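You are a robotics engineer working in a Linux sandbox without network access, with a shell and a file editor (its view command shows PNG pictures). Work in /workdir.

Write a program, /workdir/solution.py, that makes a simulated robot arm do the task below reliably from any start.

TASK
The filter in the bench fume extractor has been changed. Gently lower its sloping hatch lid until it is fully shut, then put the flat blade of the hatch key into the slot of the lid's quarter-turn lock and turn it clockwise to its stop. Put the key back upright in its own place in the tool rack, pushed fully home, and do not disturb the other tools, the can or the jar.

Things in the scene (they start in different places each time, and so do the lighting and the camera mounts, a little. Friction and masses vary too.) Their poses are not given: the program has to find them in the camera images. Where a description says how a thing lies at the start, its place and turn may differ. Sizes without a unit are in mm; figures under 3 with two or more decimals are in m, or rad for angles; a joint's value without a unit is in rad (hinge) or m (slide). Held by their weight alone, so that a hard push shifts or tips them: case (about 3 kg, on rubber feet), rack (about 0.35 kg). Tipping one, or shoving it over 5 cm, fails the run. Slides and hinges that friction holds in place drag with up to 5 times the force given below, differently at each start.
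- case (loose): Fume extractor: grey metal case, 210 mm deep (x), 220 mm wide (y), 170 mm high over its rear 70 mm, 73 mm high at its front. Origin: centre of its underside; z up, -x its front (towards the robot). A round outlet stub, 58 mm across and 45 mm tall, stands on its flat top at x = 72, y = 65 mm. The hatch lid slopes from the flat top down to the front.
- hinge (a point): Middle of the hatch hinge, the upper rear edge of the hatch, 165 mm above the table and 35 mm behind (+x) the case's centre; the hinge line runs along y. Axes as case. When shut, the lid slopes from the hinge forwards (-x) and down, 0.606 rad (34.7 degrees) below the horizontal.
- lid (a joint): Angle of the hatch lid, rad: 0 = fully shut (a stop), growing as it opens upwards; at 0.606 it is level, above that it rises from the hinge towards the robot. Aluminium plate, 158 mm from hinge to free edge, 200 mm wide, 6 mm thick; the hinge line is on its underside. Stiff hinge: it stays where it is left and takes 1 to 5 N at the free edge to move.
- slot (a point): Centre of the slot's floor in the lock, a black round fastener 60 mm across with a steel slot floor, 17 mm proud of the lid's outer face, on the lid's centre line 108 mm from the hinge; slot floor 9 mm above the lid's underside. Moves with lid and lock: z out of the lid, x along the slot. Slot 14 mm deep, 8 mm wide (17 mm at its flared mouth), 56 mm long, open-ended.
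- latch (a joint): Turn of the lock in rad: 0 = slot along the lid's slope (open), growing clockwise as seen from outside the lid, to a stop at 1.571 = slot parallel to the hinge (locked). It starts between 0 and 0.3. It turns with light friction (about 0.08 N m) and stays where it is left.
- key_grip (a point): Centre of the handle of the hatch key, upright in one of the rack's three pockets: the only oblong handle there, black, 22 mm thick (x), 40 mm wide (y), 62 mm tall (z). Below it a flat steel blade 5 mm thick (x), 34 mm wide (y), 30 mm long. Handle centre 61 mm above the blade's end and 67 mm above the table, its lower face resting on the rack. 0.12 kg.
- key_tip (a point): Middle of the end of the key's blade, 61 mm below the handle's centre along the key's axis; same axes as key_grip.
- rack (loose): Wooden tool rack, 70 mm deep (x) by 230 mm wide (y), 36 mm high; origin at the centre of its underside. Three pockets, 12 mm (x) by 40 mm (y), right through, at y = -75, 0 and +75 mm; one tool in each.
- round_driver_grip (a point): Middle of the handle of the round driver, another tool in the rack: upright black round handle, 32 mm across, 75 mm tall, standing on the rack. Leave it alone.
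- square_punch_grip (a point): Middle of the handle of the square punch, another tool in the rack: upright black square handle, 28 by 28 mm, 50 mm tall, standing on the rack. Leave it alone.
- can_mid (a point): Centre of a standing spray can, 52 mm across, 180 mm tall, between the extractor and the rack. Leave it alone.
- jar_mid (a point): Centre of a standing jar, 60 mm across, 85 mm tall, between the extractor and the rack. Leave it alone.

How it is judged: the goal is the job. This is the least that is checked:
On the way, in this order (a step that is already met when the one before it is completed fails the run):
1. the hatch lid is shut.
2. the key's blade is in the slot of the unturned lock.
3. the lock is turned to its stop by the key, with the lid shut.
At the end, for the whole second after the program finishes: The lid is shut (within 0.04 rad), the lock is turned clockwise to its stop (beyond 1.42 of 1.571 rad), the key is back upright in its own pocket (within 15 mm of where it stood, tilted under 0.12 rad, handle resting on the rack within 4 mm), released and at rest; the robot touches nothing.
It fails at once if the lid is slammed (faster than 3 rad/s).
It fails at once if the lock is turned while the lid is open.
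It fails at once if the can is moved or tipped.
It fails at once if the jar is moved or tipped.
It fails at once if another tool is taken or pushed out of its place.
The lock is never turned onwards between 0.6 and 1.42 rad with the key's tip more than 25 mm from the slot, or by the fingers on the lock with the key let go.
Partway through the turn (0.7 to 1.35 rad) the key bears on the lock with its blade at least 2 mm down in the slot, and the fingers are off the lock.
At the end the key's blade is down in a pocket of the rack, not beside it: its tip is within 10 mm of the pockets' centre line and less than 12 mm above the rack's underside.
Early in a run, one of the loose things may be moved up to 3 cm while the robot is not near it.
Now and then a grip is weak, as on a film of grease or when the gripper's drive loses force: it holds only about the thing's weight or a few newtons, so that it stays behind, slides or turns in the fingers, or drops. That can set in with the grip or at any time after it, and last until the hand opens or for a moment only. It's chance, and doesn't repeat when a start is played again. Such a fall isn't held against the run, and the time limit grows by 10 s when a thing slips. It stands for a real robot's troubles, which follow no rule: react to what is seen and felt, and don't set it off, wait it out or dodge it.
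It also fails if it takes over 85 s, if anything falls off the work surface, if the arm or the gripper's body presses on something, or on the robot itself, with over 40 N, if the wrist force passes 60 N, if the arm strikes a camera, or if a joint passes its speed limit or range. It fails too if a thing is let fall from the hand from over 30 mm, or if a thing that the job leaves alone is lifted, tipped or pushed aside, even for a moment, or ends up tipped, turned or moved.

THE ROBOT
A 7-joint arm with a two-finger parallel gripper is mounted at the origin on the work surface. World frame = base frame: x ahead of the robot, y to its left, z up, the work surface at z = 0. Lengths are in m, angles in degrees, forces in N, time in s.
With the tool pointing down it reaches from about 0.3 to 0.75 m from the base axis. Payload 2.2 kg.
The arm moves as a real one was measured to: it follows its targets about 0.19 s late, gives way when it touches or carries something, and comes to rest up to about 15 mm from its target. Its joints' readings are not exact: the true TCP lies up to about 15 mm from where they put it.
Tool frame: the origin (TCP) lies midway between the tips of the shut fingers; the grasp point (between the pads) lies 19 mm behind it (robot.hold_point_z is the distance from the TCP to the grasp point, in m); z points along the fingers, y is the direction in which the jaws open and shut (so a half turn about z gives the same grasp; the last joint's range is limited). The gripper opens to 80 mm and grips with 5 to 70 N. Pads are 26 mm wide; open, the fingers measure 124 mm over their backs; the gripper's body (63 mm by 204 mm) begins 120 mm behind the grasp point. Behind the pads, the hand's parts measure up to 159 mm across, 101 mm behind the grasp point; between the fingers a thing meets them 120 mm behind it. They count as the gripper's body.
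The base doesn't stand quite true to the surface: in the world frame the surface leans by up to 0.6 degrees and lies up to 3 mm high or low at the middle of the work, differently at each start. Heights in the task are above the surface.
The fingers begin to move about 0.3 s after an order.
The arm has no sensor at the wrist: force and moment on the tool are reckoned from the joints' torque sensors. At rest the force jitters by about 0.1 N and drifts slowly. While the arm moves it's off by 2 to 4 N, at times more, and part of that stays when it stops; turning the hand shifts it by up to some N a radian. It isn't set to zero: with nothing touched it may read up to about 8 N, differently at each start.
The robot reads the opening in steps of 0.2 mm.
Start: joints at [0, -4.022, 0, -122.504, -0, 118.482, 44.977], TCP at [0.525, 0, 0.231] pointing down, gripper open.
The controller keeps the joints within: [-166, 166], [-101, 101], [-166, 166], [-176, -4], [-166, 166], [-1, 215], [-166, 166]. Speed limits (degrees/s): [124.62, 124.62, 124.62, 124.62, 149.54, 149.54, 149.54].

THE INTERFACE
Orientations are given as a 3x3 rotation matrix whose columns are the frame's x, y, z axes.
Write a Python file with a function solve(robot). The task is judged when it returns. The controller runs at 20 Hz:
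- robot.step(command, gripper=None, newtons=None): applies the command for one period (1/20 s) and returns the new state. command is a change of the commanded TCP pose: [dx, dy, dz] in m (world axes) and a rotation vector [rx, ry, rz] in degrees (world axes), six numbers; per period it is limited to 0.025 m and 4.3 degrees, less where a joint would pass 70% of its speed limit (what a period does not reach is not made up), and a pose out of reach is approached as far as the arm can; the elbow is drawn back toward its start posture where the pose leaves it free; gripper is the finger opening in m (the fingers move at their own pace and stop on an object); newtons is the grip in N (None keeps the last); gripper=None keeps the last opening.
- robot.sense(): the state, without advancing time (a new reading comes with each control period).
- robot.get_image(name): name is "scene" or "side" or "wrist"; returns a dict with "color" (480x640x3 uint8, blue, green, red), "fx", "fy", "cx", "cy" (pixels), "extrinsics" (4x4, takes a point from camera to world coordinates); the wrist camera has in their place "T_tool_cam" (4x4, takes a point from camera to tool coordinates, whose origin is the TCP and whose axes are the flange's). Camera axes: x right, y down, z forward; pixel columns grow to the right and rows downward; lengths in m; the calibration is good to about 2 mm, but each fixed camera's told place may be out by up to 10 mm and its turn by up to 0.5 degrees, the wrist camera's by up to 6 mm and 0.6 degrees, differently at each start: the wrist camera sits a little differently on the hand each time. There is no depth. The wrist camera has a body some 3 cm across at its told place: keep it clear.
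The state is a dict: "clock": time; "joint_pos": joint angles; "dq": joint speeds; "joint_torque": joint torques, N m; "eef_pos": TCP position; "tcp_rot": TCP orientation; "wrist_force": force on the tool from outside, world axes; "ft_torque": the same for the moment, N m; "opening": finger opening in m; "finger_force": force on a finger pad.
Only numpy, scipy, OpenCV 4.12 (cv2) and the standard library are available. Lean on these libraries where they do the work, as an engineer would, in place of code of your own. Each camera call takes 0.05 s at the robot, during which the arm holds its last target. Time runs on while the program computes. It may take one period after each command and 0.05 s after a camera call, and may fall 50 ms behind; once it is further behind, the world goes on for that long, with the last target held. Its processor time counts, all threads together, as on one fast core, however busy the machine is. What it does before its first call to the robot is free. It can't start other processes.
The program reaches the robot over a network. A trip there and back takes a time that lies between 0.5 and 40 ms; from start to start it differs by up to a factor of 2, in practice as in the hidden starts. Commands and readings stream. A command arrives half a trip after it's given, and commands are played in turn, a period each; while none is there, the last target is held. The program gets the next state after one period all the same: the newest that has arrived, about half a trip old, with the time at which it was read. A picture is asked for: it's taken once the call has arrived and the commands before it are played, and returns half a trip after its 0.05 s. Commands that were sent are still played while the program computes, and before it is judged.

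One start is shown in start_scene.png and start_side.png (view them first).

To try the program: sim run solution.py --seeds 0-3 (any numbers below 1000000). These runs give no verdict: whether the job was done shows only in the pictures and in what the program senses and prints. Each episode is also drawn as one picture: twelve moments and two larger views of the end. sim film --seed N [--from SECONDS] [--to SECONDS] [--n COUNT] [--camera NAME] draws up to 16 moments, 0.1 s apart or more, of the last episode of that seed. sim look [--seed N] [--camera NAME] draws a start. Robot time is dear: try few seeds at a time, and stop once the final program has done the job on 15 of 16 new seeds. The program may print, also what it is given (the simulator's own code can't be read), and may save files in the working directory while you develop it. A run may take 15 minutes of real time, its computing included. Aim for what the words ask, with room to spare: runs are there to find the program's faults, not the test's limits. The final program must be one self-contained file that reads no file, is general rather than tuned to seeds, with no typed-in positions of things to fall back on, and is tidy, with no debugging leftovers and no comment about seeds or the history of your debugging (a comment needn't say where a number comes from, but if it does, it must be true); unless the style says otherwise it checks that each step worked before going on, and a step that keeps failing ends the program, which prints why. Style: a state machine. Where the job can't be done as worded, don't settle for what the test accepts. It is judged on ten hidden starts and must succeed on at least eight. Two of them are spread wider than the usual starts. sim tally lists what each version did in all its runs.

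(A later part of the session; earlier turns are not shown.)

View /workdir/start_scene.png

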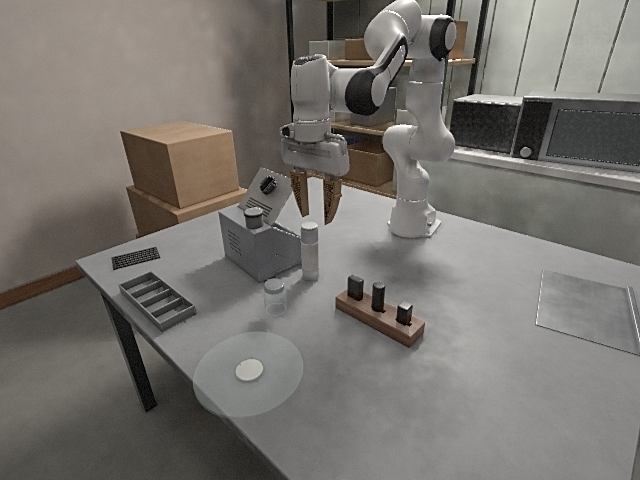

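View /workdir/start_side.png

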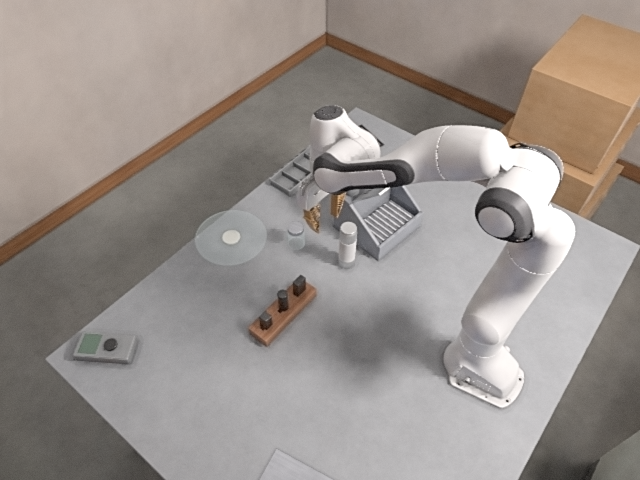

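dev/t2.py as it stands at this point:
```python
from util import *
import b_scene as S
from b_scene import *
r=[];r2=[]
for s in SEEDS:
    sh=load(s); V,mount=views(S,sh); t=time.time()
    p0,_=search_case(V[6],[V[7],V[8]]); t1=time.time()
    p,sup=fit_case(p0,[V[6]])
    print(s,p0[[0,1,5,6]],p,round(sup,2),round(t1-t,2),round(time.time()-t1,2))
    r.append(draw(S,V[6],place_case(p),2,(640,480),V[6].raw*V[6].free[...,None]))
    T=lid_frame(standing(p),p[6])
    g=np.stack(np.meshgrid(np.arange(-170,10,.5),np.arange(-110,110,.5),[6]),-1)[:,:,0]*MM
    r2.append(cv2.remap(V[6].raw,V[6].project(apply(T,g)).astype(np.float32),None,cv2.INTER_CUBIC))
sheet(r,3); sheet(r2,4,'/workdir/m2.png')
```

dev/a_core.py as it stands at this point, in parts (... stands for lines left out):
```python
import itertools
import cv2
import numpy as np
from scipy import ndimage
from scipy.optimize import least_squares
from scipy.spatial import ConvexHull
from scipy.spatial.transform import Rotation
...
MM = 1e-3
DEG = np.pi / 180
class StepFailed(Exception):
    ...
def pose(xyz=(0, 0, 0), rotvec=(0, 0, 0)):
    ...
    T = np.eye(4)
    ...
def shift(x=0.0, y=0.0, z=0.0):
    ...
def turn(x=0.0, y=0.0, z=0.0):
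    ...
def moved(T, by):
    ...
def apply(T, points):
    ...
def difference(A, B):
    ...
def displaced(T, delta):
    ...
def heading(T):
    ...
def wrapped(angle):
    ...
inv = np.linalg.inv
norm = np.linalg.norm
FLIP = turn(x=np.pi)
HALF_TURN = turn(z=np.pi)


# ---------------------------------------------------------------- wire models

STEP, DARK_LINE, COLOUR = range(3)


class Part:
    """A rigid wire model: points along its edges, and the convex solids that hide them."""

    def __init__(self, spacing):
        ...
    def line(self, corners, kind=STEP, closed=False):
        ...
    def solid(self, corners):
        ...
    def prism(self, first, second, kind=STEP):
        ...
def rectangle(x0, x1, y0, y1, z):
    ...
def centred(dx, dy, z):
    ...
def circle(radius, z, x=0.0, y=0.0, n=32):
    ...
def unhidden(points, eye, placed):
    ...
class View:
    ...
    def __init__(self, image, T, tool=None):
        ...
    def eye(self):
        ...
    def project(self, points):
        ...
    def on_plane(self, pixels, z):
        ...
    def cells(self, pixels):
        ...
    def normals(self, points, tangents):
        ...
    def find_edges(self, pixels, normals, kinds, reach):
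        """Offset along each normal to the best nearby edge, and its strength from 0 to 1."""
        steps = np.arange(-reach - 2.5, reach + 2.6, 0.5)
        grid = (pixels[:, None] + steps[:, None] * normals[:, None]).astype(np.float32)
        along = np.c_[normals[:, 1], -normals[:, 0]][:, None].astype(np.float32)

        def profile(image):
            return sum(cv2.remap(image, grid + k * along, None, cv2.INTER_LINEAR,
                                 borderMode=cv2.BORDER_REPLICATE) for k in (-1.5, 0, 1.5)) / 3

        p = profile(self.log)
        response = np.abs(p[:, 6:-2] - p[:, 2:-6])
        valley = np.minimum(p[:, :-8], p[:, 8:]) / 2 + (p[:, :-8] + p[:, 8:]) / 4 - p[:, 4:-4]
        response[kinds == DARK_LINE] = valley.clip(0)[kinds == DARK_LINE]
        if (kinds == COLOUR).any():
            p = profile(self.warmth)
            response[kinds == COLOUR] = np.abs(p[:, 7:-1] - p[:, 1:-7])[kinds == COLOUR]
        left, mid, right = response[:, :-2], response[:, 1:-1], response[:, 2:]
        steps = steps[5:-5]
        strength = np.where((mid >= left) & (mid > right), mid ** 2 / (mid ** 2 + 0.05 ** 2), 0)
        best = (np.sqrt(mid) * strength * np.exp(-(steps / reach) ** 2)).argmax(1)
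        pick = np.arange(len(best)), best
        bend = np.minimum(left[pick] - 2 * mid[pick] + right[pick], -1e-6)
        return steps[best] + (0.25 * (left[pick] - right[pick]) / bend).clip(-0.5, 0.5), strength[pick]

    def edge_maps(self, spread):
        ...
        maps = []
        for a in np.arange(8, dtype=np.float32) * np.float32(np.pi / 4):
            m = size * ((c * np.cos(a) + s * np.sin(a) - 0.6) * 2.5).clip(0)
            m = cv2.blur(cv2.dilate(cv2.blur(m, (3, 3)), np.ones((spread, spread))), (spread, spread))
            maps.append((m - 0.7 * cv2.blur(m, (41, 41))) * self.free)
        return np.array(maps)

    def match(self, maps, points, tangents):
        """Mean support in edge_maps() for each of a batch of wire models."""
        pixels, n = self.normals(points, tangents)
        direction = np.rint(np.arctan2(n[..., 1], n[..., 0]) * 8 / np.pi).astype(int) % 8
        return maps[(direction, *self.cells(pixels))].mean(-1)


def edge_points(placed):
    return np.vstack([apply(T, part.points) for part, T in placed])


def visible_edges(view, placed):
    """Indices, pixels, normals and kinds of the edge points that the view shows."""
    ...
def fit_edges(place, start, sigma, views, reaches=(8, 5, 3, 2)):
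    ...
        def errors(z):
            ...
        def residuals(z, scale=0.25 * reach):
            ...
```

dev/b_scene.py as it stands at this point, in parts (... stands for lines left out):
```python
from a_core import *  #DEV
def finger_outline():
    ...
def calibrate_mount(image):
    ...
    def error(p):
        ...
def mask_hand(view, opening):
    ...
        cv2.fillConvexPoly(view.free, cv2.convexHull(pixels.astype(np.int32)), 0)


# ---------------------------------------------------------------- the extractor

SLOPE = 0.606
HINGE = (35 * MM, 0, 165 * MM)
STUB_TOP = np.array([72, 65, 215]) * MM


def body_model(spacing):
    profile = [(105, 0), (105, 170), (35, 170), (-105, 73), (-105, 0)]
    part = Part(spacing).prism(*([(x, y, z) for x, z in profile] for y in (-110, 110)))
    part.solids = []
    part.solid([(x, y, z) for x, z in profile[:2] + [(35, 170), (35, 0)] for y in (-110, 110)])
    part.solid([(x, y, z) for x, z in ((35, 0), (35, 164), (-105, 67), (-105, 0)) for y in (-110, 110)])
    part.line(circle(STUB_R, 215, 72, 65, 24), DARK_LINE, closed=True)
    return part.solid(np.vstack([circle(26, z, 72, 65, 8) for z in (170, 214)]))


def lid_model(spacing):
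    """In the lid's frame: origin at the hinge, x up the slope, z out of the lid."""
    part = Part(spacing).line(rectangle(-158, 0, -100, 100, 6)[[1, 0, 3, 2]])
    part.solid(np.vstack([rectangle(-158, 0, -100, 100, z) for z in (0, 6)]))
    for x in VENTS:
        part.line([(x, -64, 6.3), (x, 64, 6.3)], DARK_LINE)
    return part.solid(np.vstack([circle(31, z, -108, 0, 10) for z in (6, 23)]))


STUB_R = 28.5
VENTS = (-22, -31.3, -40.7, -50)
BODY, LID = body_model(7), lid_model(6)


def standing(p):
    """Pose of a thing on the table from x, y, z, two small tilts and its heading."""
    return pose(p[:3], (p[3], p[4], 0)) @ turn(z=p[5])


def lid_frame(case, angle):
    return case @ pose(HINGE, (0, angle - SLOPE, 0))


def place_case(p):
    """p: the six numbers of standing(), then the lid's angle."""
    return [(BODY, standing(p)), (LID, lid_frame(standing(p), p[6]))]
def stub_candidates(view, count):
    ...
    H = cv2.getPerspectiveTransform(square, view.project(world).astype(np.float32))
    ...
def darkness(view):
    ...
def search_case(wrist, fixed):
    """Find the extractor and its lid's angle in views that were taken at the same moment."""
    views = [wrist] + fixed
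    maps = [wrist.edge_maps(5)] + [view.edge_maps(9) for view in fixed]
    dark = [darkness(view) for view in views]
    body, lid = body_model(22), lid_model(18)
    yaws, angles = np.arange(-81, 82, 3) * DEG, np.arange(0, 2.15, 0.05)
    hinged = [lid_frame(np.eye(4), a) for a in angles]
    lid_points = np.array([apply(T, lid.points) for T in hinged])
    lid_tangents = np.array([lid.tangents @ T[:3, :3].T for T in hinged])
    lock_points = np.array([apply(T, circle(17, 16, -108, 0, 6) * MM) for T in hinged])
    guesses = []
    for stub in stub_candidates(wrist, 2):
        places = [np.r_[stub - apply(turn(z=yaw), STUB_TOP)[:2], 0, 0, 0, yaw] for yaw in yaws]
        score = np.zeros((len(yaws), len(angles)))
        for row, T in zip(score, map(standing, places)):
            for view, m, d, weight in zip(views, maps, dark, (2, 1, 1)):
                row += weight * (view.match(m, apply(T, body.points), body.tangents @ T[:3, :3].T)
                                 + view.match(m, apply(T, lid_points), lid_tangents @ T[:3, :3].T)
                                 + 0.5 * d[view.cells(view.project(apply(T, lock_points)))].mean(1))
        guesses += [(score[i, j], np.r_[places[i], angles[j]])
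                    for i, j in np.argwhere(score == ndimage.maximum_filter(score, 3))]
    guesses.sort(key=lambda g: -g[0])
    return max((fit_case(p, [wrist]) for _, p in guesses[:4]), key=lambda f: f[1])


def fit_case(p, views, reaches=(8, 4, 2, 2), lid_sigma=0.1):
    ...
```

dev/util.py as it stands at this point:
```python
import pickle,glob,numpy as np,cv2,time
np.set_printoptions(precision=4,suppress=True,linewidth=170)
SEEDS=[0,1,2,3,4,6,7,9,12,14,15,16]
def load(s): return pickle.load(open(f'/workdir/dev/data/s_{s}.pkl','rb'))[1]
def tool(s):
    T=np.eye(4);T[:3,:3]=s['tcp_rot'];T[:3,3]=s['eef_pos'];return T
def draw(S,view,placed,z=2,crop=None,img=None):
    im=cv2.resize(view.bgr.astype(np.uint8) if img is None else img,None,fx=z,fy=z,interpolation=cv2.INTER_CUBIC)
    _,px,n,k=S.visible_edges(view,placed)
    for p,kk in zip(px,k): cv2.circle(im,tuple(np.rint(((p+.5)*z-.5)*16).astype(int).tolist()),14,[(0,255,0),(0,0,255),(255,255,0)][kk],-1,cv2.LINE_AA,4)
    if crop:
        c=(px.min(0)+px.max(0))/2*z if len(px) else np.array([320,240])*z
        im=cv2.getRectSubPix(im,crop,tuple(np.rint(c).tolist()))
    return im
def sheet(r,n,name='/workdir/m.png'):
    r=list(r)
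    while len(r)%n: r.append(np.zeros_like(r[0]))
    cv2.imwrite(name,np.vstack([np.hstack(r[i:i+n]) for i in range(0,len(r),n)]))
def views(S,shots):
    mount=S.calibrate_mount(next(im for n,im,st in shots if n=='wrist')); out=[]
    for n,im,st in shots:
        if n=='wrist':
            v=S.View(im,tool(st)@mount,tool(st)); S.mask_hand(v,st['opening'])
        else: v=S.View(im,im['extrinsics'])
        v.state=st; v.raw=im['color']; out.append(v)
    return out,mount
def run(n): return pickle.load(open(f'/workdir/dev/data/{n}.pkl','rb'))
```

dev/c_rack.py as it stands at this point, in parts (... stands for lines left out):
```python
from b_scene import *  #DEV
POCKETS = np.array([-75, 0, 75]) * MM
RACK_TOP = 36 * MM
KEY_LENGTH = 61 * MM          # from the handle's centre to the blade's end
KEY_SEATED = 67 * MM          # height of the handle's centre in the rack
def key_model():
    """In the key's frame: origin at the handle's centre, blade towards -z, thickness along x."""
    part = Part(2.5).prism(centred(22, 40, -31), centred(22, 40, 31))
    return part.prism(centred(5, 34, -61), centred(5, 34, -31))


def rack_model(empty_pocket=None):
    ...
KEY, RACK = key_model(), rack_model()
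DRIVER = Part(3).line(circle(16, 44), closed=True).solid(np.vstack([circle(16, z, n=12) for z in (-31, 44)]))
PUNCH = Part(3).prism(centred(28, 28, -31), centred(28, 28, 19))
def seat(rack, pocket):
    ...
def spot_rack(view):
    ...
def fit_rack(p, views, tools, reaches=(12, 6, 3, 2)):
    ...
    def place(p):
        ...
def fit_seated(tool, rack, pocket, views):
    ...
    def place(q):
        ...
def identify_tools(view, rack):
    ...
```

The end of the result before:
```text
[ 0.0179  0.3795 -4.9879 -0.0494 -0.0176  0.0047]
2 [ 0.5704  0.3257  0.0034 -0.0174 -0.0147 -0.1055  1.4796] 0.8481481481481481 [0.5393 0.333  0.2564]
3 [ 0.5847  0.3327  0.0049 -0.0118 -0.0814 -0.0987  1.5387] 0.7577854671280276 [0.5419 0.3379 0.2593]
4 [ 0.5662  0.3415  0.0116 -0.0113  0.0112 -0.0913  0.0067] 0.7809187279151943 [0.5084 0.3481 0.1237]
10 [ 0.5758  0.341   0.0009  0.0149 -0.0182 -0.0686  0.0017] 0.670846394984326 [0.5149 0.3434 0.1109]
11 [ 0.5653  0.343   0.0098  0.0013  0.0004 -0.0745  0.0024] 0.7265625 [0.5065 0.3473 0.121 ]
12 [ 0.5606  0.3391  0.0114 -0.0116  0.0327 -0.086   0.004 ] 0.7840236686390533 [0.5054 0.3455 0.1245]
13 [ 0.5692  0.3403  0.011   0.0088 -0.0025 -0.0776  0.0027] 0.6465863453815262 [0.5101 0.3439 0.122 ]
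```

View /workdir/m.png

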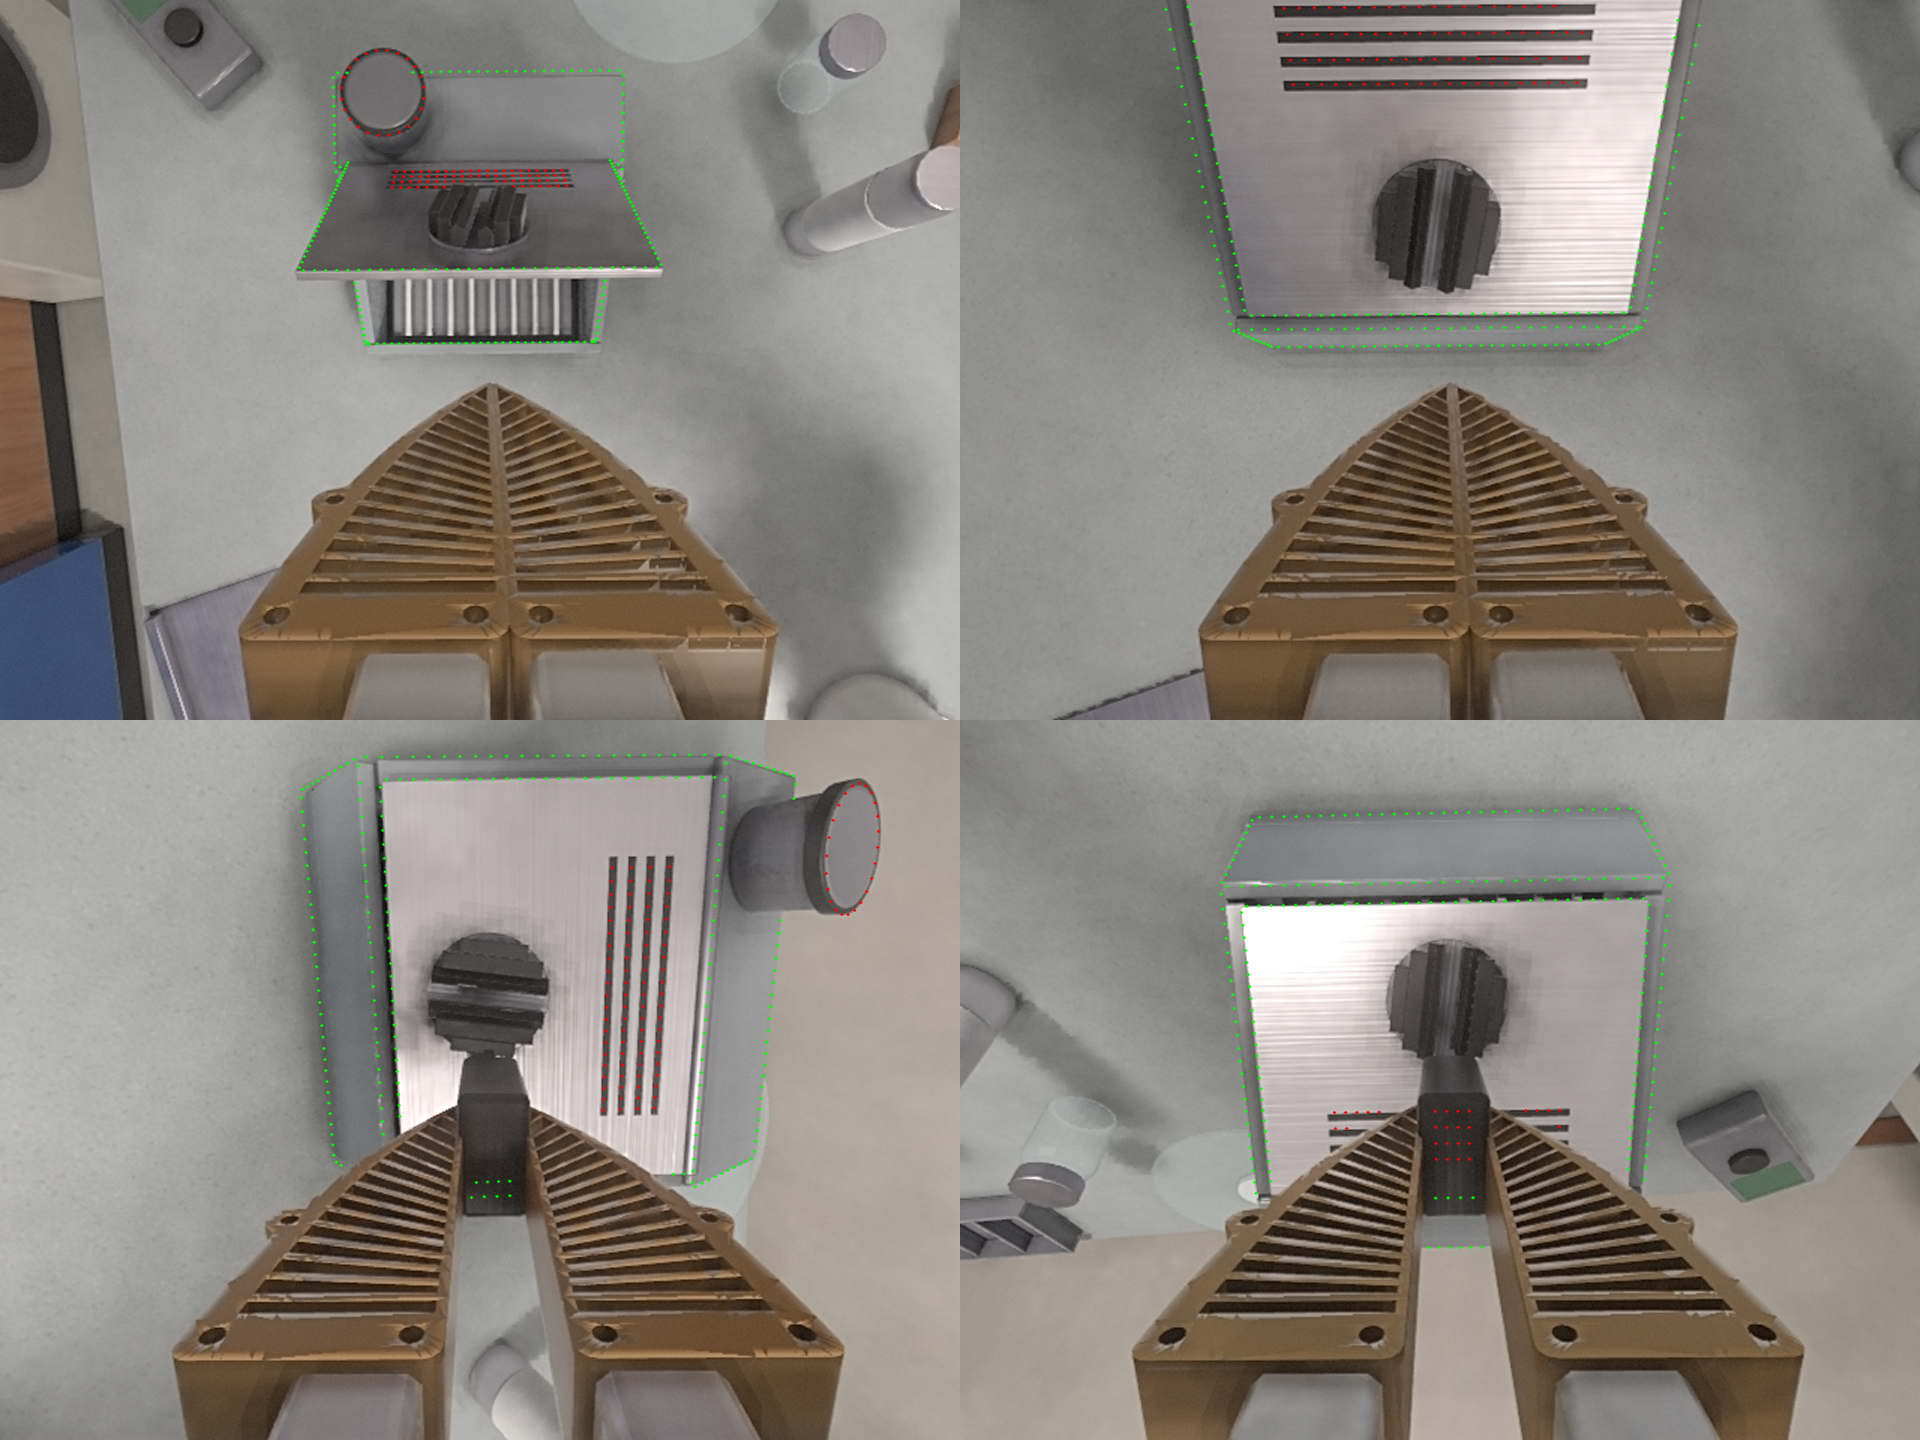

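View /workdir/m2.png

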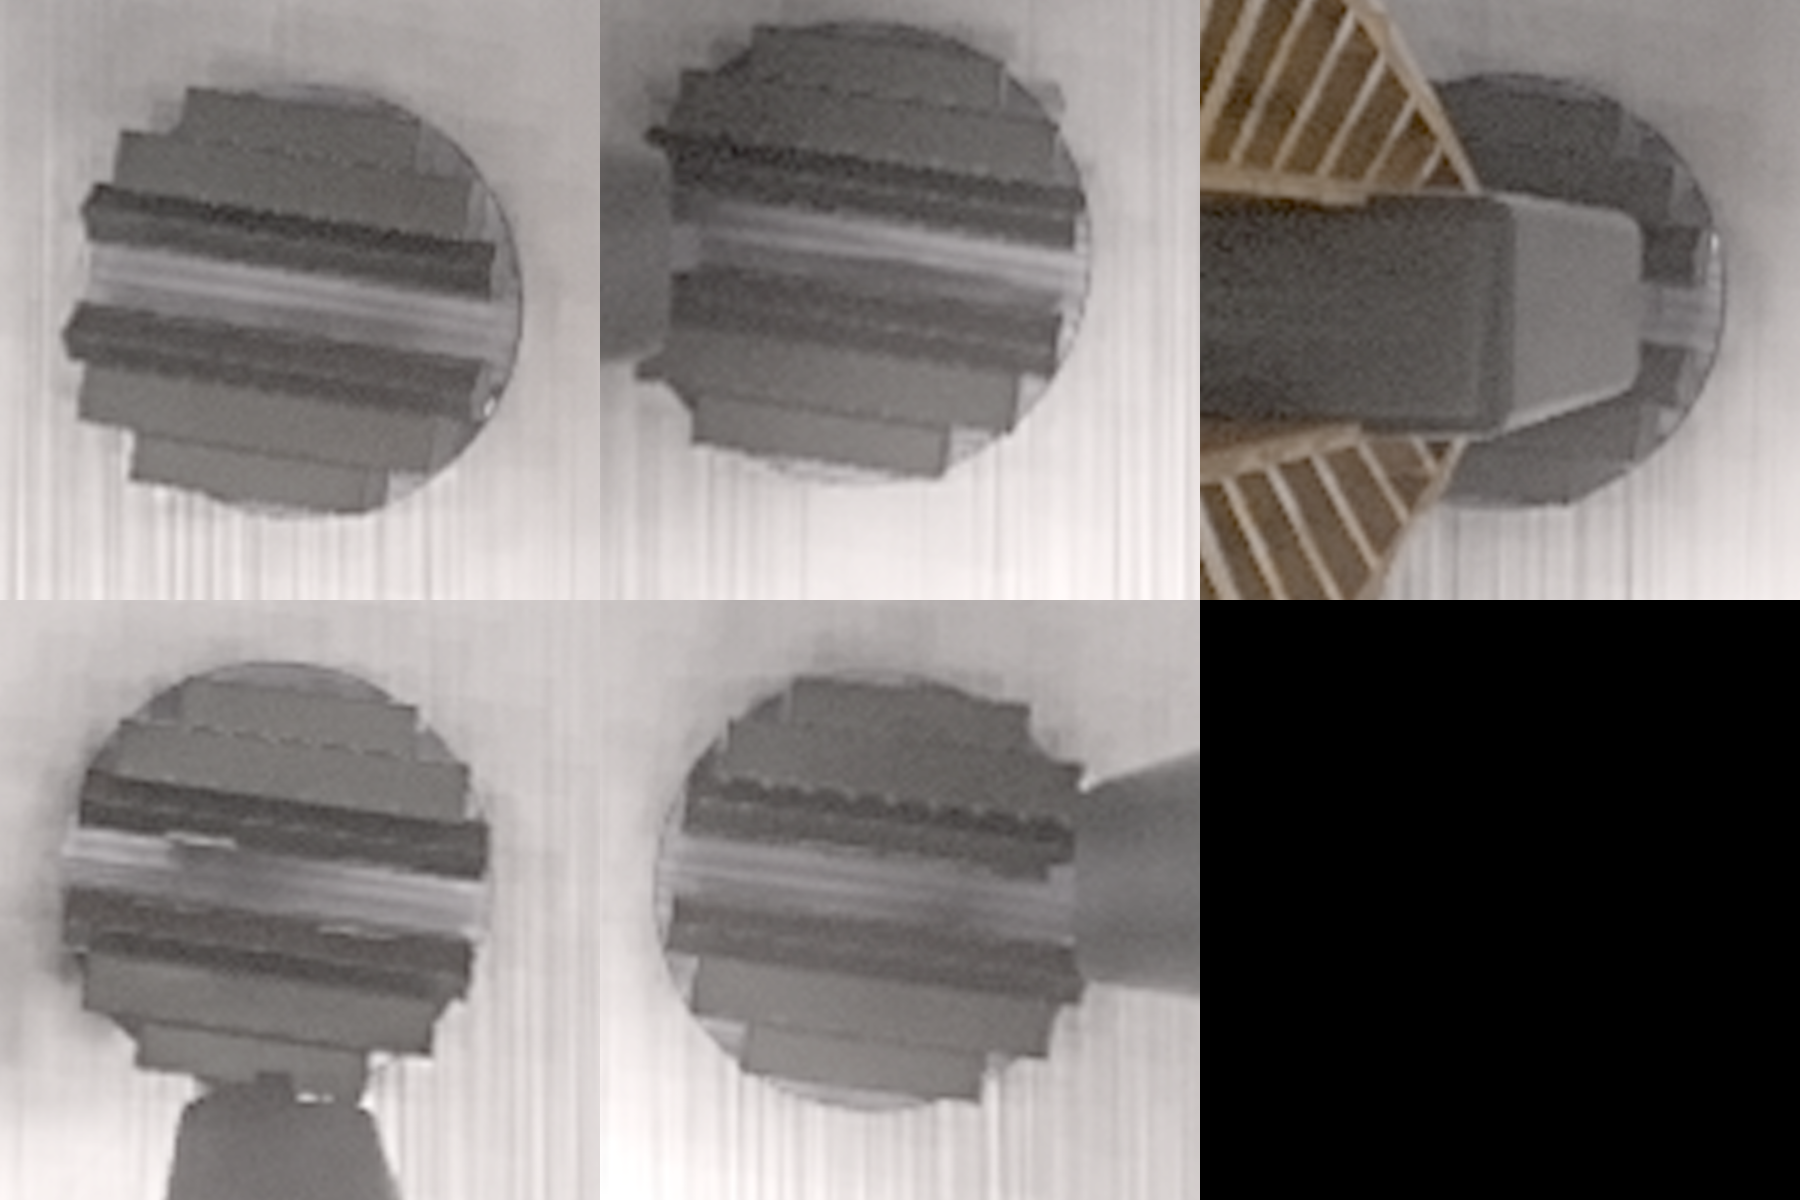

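```bash
cd /workdir/dev; python3 - <<'E'
s=open('a_core.py').read()
s=s.replace("STEP, DARK_LINE, COLOUR = range(3)","""# Kinds of edge: any step in brightness, a step with the dark side on the left of the line's
# direction, a thin dark line, a step in colour.
STEP, DARK_LEFT, DARK_LINE, COLOUR = range(4)""")
s=s.replace("""        p = profile(self.log)
        response = np.abs(p[:, 6:-2] - p[:, 2:-6])
""","""        p = profile(self.grey)
        p /= p.mean(1, keepdims=True) + 20
        rise = p[:, 6:-2] - p[:, 2:-6]
        response = np.where((kinds == DARK_LEFT)[:, None], rise.clip(0), np.abs(rise))
""")
s+='''

def align(view, placed, radius):
    """The translation, up to about `radius` m, that best lays the placed parts on the view."""
    index, pixels, normals, _ = visible_edges(view, placed)
    if len(index) < 20:
        return np.zeros(3)
    centre = edge_points(placed)[index].mean(0)
    middle, depth = view.project(centre), (centre - view.eye) @ view.T[:3, 2]
    steps = np.arange(-radius, radius, 2.5 * depth / view.K[0, 0]) * view.K[0, 0] / depth
    shifts = np.stack(np.meshgrid(steps, steps), -1).reshape(-1, 1, 2)
    maps, some = view.edge_maps(3), slice(None, None, 1 + len(index) // 200)
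    depths = depth + np.linspace(-0.6, 0.6, 7) * radius
    score = np.array([view.support(maps, middle + (pixels[some] - middle) * depth / d + shifts, normals[some])
                      for d in depths])
    i, j = np.unravel_index(score.argmax(), score.shape)
    return apply(view.T, inv(view.K) @ np.r_[middle + shifts[j, 0], 1] * depths[i]) - centre
'''
a=s.index("    def match(");b=s.index("def edge_points")
s=s[:a]+'''    def support(self, maps, pixels, normals):
        """Mean strength in edge_maps() for each of a batch of sets of edge points."""
        direction = np.rint(np.arctan2(normals[..., 1], normals[..., 0]) * 8 / np.pi).astype(int) % 8
        return maps[(direction, *self.cells(pixels))].mean(-1)


'''+s[b:]
open('a_core.py','w').write(s)
s=open('b_scene.py').read()
s=s.replace("view.match(m, apply(T, body.points), body.tangents @ T[:3, :3].T)","view.support(m, *view.normals(apply(T, body.points), body.tangents @ T[:3, :3].T))")
s=s.replace("view.match(m, apply(T, lid_points), lid_tangents @ T[:3, :3].T)","view.support(m, *view.normals(apply(T, lid_points), lid_tangents @ T[:3, :3].T))")
open('b_scene.py','w').write(s)
s=open('util.py').read()
s=s.replace("[(0,255,0),(0,0,255),(255,255,0)]","[(0,255,0),(0,255,255),(0,0,255),(255,255,0)]")
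open('util.py','w').write(s)
E
cat > t7.py <<'E'
from util import *
import c_rack as S
from c_rack import *
log,shots,_=run('a_4'); V,mount=views(S,shots); W=[v for v in V if v.tool is not None]
class PN(Part):
    def seg(s,a,b,n,kind=STEP):
        a,b=np.array(a,float),np.array(b,float); al=(np.arange(n)[:,None]+1)/(n+1)
        s.points=np.vstack([s.points,(a+al*(b-a))*MM]); s.tangents=np.vstack([s.tangents,np.tile((b-a)/norm(b-a),(n,1))]); s.kinds=np.r_[s.kinds,[kind]*n]
def lid(g):
    p=PN(1); x0,pitch,w,hl,L=g
    for a,b in(((0,-100,6),(-L,-100,6)),((-L,-100,6),(-L,100,6)),((0,100,6),(-L,100,6))): p.seg(a,b,40)
    for i in range(4):
        x=x0-i*pitch; c=rectangle(x-w/2,x+w/2,-hl,hl,6.3)
        for k in range(4): p.seg(c[k],c[(k+1)%4],15 if k%2 else 1,DARK_LEFT)
    p.solids=LID.solids
    return p
r=[]
p=np.array([.5813,.337,-.0113,0,0,-.0988,0]); g0=[-22,9.33,4,65,158]
for i in(4,10,11,12,13):
    v=W[i]
    if i>4: cv2.rectangle(v.free,(300,218),(358,335),0,-1)
    t=time.time();p0=p.copy(); p0[:3]+=align(v,[(lid(g0),lid_frame(standing(p),0))]+place_case(p)[:1],.04); t=time.time()-t
    L0=lid_frame(standing(p0),0)@shift(-.108)
    pl=lambda q:[(lid(q[6:]),L0@pose(q[:3],q[3:6])@shift(.108))]
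    q,sup=fit_edges(pl,np.r_[np.zeros(6),g0],[.01]*3+[3*DEG]*3+[1,.3,.5,1,.1],[v],(6,4,3,2,2))
    L=pl(q)[0][1]; C=L@inv(lid_frame(np.eye(4),0))
    print(i,round(t,2),round(sup,2),q[6:],apply(L,[-.108,0,.009]),Rotation.from_matrix(C[:3,:3]).as_euler('xyz',degrees=True))
    r.append(draw(S,v,pl(q)+[(BODY,C)],3,(960,960) ,v.raw))
sheet([r[0],r[2],r[3],r[4]],2)
E
python3 t7.py
```

View /workdir/m.png

```text
4 0.11 1.0 [-21.7061   9.09     3.9372  65.1963 158.003 ] [0.508  0.3481 0.1216] [-0.6267 -0.3717 -5.2019]
10 0.08 1.0 [-21.4853   9.1021   3.9438  65.3135 158.0053] [0.5043 0.3505 0.121 ] [-0.7874  0.2641 -5.005 ]
11 0.08 1.0 [-21.9027   9.096    3.8862  65.278  158.0009] [0.506  0.3483 0.1203] [-0.9099 -0.066  -5.0572]
12 0.07 1.0 [-21.6044   9.0671   3.9084  65.1498 158.004 ] [0.5068 0.3462 0.1212] [-1.0625 -0.4045 -5.1675]
13 0.06 0.99 [-21.3735   9.168    3.9776  65.0286 158.0062] [0.5104 0.3449 0.1222] [-0.8449 -1.0741 -5.2973]
```

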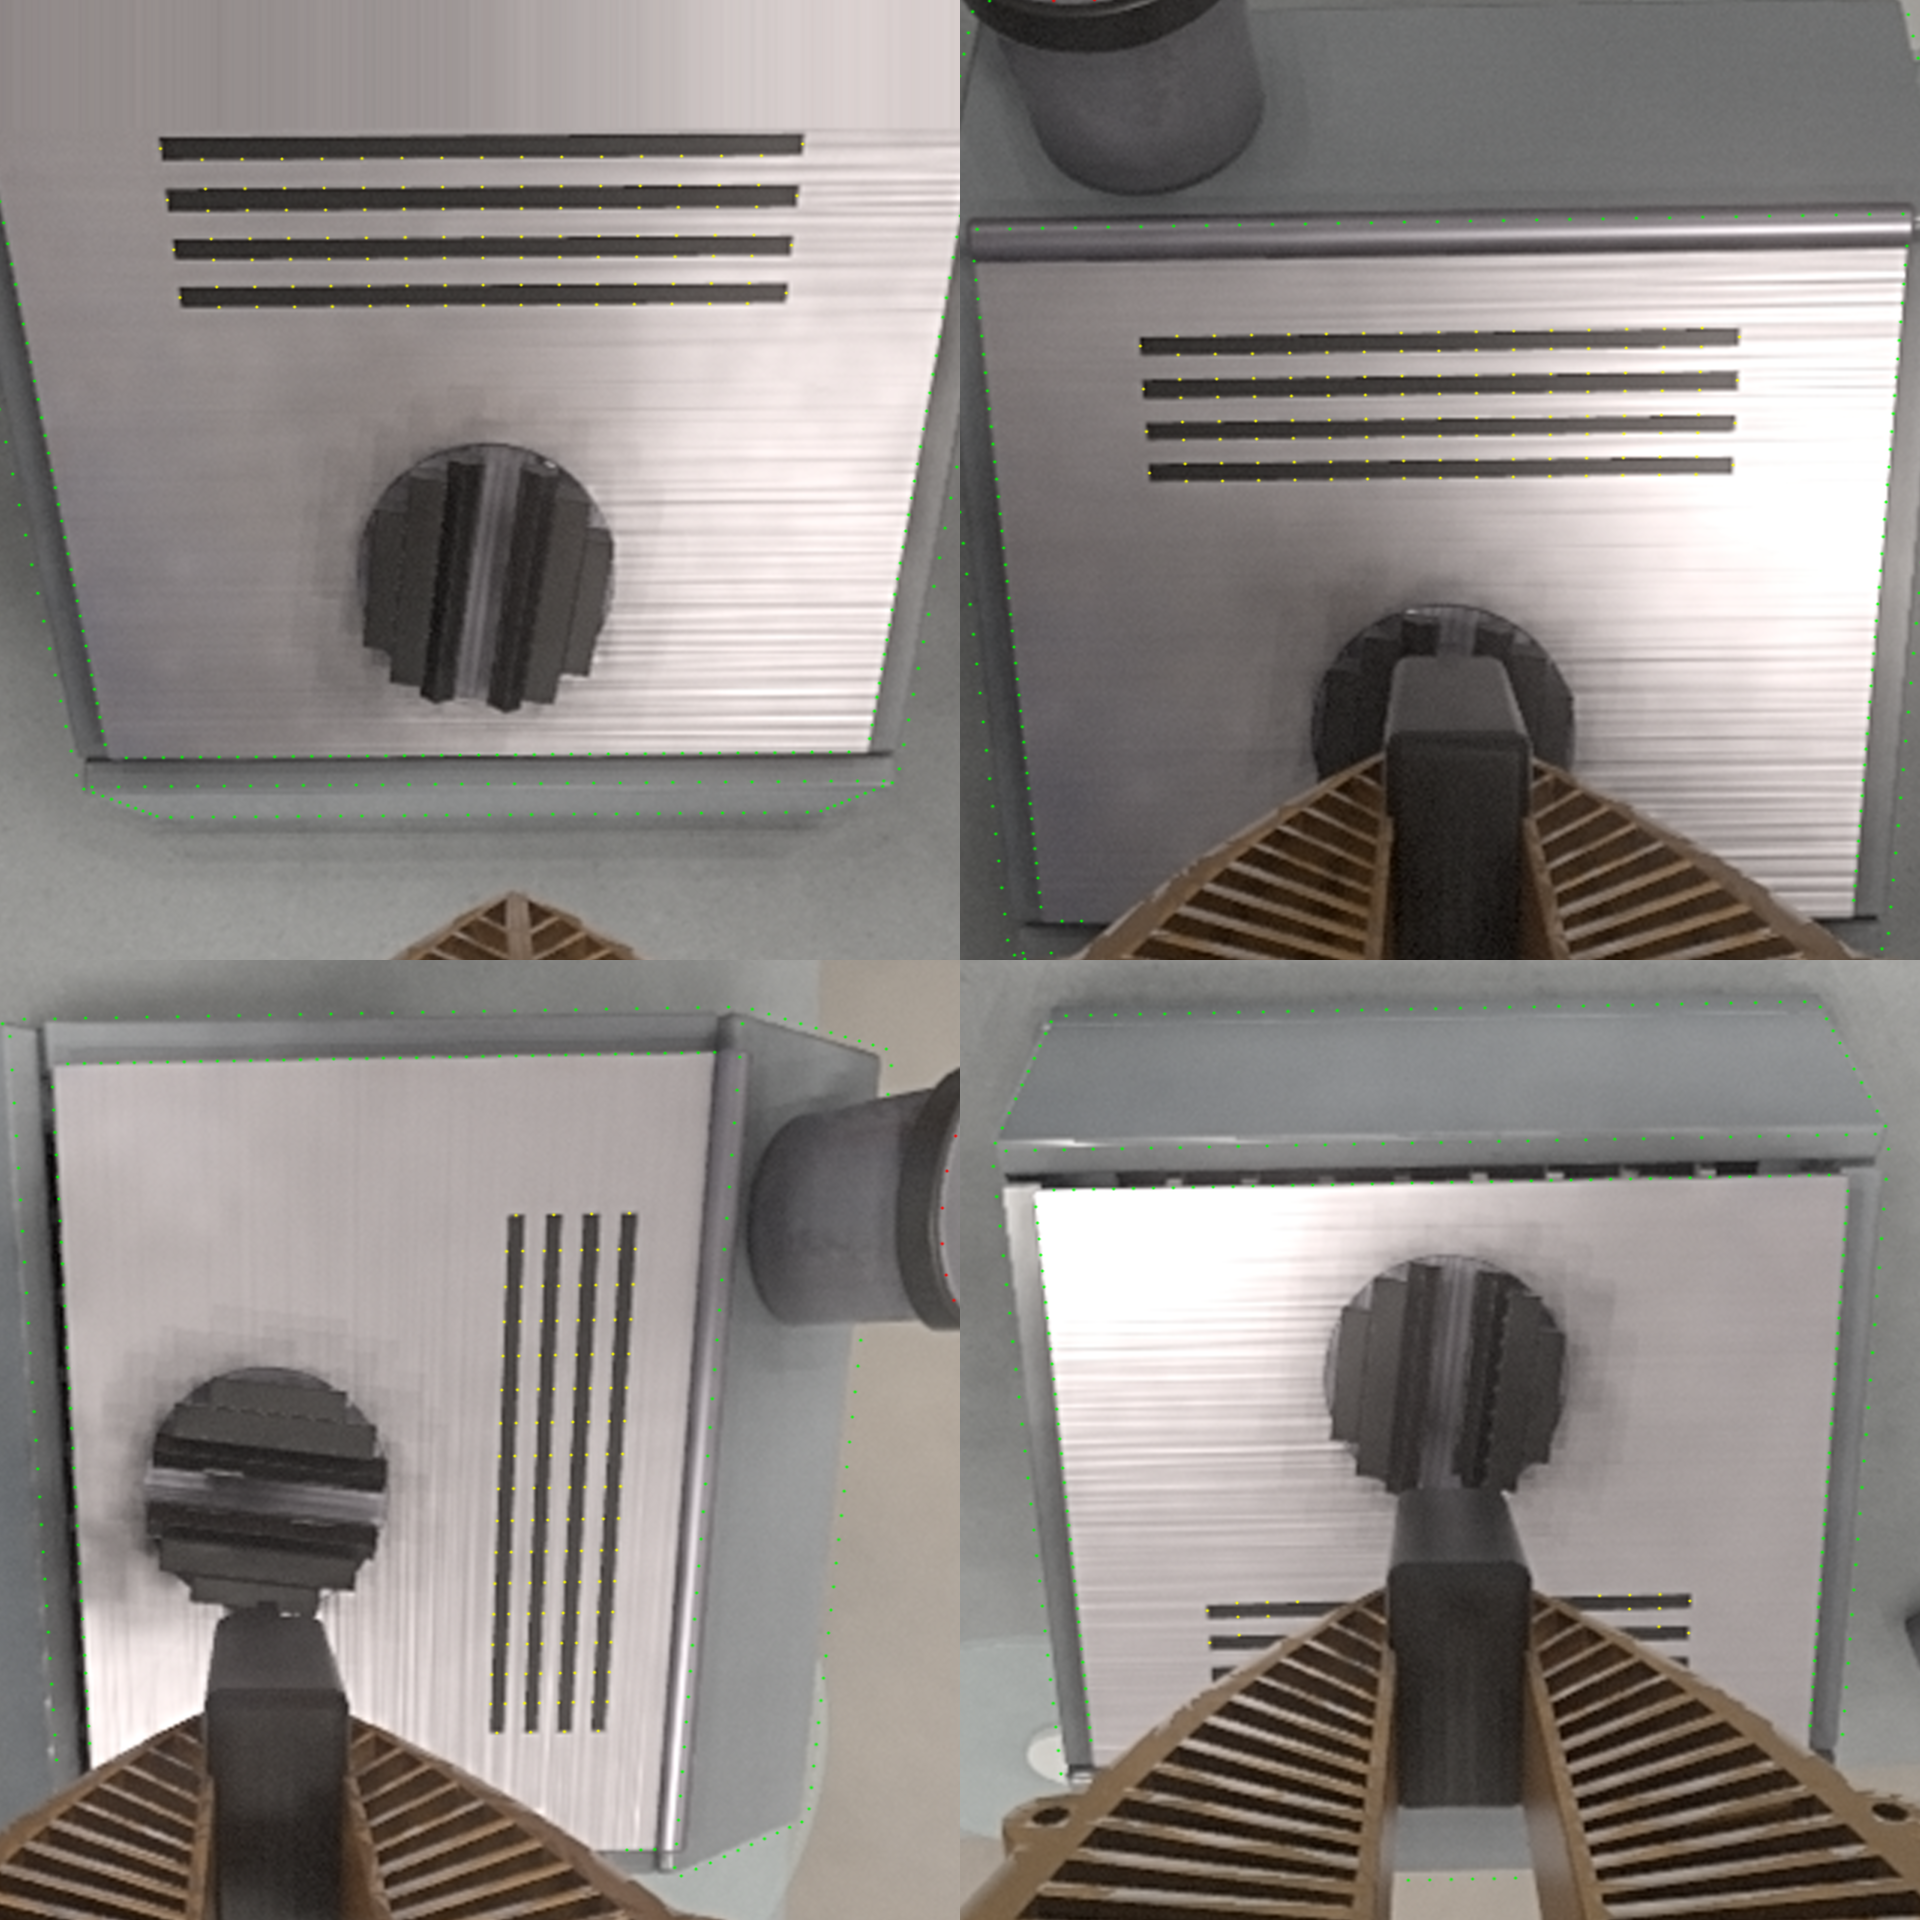

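```bash
cd /workdir/dev; cat > t8.py <<'E'
from util import *
from scipy.optimize import nnls
A=[];b=[]
for f in glob.glob('old/*.pkl')+glob.glob('data/s_*.pkl'):
    log=pickle.load(open(f,'rb'))[0]
    c=np.diff([l[0] for l in log],axis=0); m=np.diff([l[2]['eef_pos'] for l in log],axis=0); t=np.diff([l[2]['clock'] for l in log])
    c=np.vstack([np.zeros((12,3)),c])
    for i in range(len(m)):
        if t[i]<.06:
            for k in range(3): A.append(c[i+1:i+13,k][::-1]); b.append(m[i,k])
w=nnls(np.array(A),np.array(b))[0]; print(w,w.sum(),w@np.arange(12)/w.sum())
E
python3 t8.py
python3 - <<'E'
s=open('b_scene.py').read()
a=s.index("def body_model"); b=s.index("def standing")
s=s[:a]+'''def body_model(spacing):
    """In the case's frame."""
    part = Part(spacing)
    profile = [(35, 170), (104.5, 170), (104.5, 3), (-104.5, 3), (-104.5, 73)]
    for y in (-109.5, 109.5):
        part.line([(x, y, z) for x, z in profile])
        part.line([(30, y, 161.5), (-92, y, 77)])
    for x, z in profile[1:]:
        part.line([(x, -109.5, z), (x, 109.5, z)])
    for block in (profile[:3] + [(35, 3)], [(35, 3), (35, 164), (-104.5, 67), (-104.5, 3)]):
        part.solid([(x, y, z) for x, z in block for y in (-109.5, 109.5)])
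    part.line(circle(STUB_RIM, 215, 72, 65, 24), DARK_LINE, closed=True)
    return part.solid(np.vstack([circle(27, z, 72, 65, 8) for z in (170, 214)]))


def lid_model(spacing, close_up=False):
    """In the lid's frame: origin at the hinge, x up the slope, z out of the lid."""
    part = Part(spacing).line(rectangle(-157.6, -5, -99.7, 99.7, 6)[[1, 0, 3, 2]])
    part.solid(np.vstack([rectangle(-157.6, 0, -99.7, 99.7, z) for z in (0, 6)]))
    for x in (-22, -31, -40, -49):  # the vents
        if close_up:
            part.line(rectangle(x - 2, x + 2, -65, 65, 6.3), DARK_LEFT, closed=True)
        else:
            part.line([(x, -64, 6.3), (x, 64, 6.3)], DARK_LINE)
    return part.solid(np.vstack([circle(31, z, -108, 0, 10) for z in (6, 23)]))


BODY, LID, LID_CLOSE_UP = body_model(7), lid_model(6), lid_model(6, close_up=True)


'''+s[b:]
s=s.replace("STUB_R)","STUB_RIM)").replace("STUB_R -","STUB_RIM -").replace("STUB_TOP = np","STUB_RIM = 28.5               # radius of the dark rim on the stub's top, mm\nSLOT = shift(-108 * MM, 0, 9 * MM)\nLOCK_STOP = 1.571\nSTUB_TOP = np")
s+='''

def fit_shut_lid(view, slot, radius=0.0):
    """Refine the frame of the slot's floor (lock unturned) from a close view of the lid."""
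    def place(q):
        return [(LID_CLOSE_UP, slot @ pose(q[:3], q[3:]) @ inv(SLOT))]

    if radius:
        case = slot @ inv(SLOT) @ inv(lid_frame(np.eye(4), 0))
        slot = moved(slot, align(view, place(np.zeros(6)) + [(BODY, case)], radius))
    q, support = fit_edges(place, np.zeros(6), [6 * MM] * 3 + [1.5 * DEG] * 3, [view], (6, 4, 2, 2))
    if support < 0.6:
        raise StepFailed("the shut lid is not where it should be")
    return slot @ pose(q[:3], q[3:]), support


def lid_opening(view, slot):
    """The lid's angle against the body of the case."""
    lid = slot @ inv(SLOT)

    def place(q):
        return [(BODY, lid @ inv(lid_frame(np.eye(4), q[0]))), (Part(1), lid)]

    tilt = SLOPE - np.arcsin(lid[2, 0])
    return fit_edges(place, [tilt], [0.02], [view], (4, 3, 2))[0][0], tilt


def lock_angle(view, slot):
    """The lock's turn: the direction along which its grooves and ridges run."""
    angles = np.arange(-0.4, 2.0, 0.015)
    along, over = np.meshgrid(np.arange(-22, 22.1, 1.0), np.arange(-15, 15.1, 0.5))
    grid = np.stack([along, over, np.full_like(along, 9)], -1) * MM
    sharpness = []
    for angle in angles:
        pixels = view.project(apply(slot @ turn(z=-angle), grid))
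        patch = cv2.remap(view.log, pixels.astype(np.float32), None, cv2.INTER_LINEAR)
        free = view.free[view.cells(pixels)]
        slope = np.diff(patch, axis=0) * free[1:] * free[:-1]
        sharpness.append((slope.mean(1) ** 2).sum())
    sharpness = ndimage.gaussian_filter1d(sharpness, 1.5)
    if sharpness.max() < 3 * np.median(sharpness):
        raise StepFailed("the slot cannot be made out")
    return angles[sharpness.argmax()], sharpness.max() / np.median(sharpness)
'''
open('b_scene.py','w').write(s)
s=open('c_rack.py').read()
s=s.replace("prism(centred(22, 40, -31), centred(22, 40, 31))","prism(centred(21.4, 39.2, -30.5), centred(21.4, 39.2, 30.5))").replace("centred(5, 34, -31))","centred(5, 34, -30.5))")
s+='''

def slipped(hold, q):
    """The key's pose in the hand after it has slid (q[0], q[1]) and swung (q[2]) between the pads."""
    return pose((q[0], 0, q[1])) @ pose(hold[:3, 3], (0, q[2], 0)) @ shift(*-hold[:3, 3]) @ hold


def fit_held(view, hold):
    """Refine the key's pose in the tool frame. Returns the slip and how well the view confirms it."""
    return fit_edges(lambda q: [(KEY, view.tool @ shift(y=q[3]) @ slipped(hold, q))], np.zeros(4),
                     [4 * MM, 4 * MM, 5 * DEG, 1 * MM], [view], (5, 3, 2))
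'''
open('c_rack.py','w').write(s)
E
cat > t9.py <<'E'
from util import *
import c_rack as S
from c_rack import *
log,shots,_=run('a_4'); V,mount=views(S,shots); W=[v for v in V if v.tool is not None]
p=np.array([.5813,.337,-.0113,0,0,-.0988,0]);r=[]
print(search_case(W[2],[]),search_case(W[3],[]))
v=W[8]; rack,sup=fit_rack([0.5869,-0.2705,0.0094,0,0,-0.4181],[v],[PUNCH,KEY,DRIVER]); K,s2=fit_seated(KEY,standing(rack),0,[v]); hold=inv(v.tool)@K; print(rack,sup,s2,'\n',hold)
for i in(8,9,10,11,12,13):
    v=W[i]; q,sup=fit_held(v,hold); print(i,q/[MM,MM,DEG,MM],sup); r.append(draw(S,v,[(KEY,v.tool@shift(y=q[3])@slipped(hold,q))],5,(600,700),v.raw))
for i in(4,10,11,12,13):
    v=W[i]
    if i>4: cv2.rectangle(v.free,(300,218),(358,335),0,-1)
    s,sup=fit_shut_lid(v,lid_frame(standing(p),0)@SLOT,.04); print(i,s[:3,3],sup,lid_opening(v,s),lock_angle(v,s))
sheet(r,3)
E
python3 t9.py; python3 t2.py
```

```text
[0.     0.     0.0181 0.2775 0.2555 0.4767 0.     0.     0.     0.     0.     0.    ] 1.0278674546222852 4.158492066183721
(array([ 0.5676,  0.3283,  0.0046, -0.0042, -0.0002, -0.1083,  1.4654]), np.float64(0.7984496124031008)) (array([ 0.5802,  0.3385, -0.0112, -0.0018, -0.0101, -0.0984,  1.4364]), np.float64(0.7103658536585366))
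[ 0.5886 -0.2686  0.0075 -0.0013  0.0005 -0.4148] 1.0 0.575 
 [[ 0.0119  0.9999 -0.0039  0.0017]
 [ 0.9999 -0.0119  0.0008  0.0007]
 [ 0.0007 -0.0039 -1.     -0.0051]
 [ 0.      0.      0.      1.    ]]
8 [ 0.2774 -0.0203  1.2707 -0.0985] 0.6219512195121951
9 [ 0.5105  2.4097  1.4427 -0.6304] 0.6746987951807228
10 [ 0.8965  1.8458  1.4182 -0.6437] 0.8313253012048193
11 [ 1.8446 -1.0221  0.6728 -0.7109] 0.7926829268292683
12 [ 1.093   0.9795 -0.4213 -0.915 ] 0.7951807228915663
13 [ 0.9073  1.0521  0.3464 -0.817 ] 0.7710843373493976
4 [0.5075 0.3481 0.1225] 1.0 (np.float64(-0.004517925667598241), np.float64(-0.0035192872765725802)) (np.float64(0.15500000000000047), np.float32(116.5031))
10 [0.5038 0.3506 0.122 ] 1.0 (np.float64(0.0013855883880675096), np.float64(0.003887604947509171)) (np.float64(0.15500000000000047), np.float32(65.59423))
11 [0.5055 0.3483 0.121 ] 1.0 (np.float64(-0.003078294029641328), np.float64(-0.0018725428199182215)) (np.float64(0.5150000000000008), np.float32(4.3245926))
12 [0.5059 0.3462 0.1224] 1.0 (np.float64(0.0017745436642246648), np.float64(-0.003275116803175382)) (np.float64(0.14000000000000046), np.float32(41.39958))
13 [0.5095 0.3448 0.1229] 1.0 (np.float64(0.0026726039078126818), np.float64(-0.015701772207923237)) (np.float64(0.14000000000000046), np.float32(32.537445))
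0 [ 0.6422 -0.2853  0.4633  1.2446] [ 0.6424 -0.2853  0.0077  0.     -0.0025  0.4634  1.2451] 0.83 0.43 0.03
1 [0.625  0.2932 0.5564 1.5593] [ 0.6251  0.2919  0.0021 -0.0149 -0.0021  0.5567  1.5569] 0.86 0.44 0.04
2 [ 0.5943  0.2083 -0.3251  1.6998] [ 0.5949  0.2077  0.0054 -0.0117 -0.013  -0.3249  1.7053] 0.89 0.42 0.04
3 [ 0.4337 -0.2339  0.3883  1.5604] [ 0.4339 -0.2344 -0.002  -0.0089  0.0021  0.3889  1.5515] 0.85 0.38 0.02
4 [ 0.567   0.328  -0.1103  1.4656] [ 0.5671  0.3272  0.0046 -0.007  -0.0017 -0.1091  1.4679] 0.78 0.4 0.03
6 [0.55   0.2035 0.225  1.4988] [ 0.5505  0.2026  0.0075 -0.0102 -0.0049  0.2264  1.5   ] 0.87 0.38 0.03
7 [ 0.4568 -0.3765 -0.6498  1.4801] [ 0.4567 -0.3776  0.0041 -0.0174  0.0039 -0.6506  1.4858] 0.91 0.53 0.05
9 [ 0.5195 -0.3423 -0.308   1.7028] [ 0.5192 -0.3438  0.0062 -0.0173  0.0024 -0.307   1.7039] 0.69 0.4 0.04
12 [ 0.4293 -0.1906 -0.5991  1.4857] [ 0.4273 -0.1899 -0.0055 -0.0005  0.0019 -0.5865  1.5704] 0.46 0.58 0.05
14 [ 0.6463 -0.1486  0.6667  1.2775] [ 0.646  -0.1509  0.0052 -0.023  -0.0011  0.6667  1.2746] 0.82 0.56 0.05
15 [ 0.5458  0.163  -0.6093  1.6271] [ 0.5458  0.1624  0.002  -0.0099 -0.0014 -0.609   1.6299] 0.84 0.56 0.04
16 [ 0.6529 -0.1855  0.2061  1.4257] [ 0.6529 -0.1873  0.0042 -0.017  -0.0028  0.2057  1.426 ] 0.83 0.39 0.05
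```

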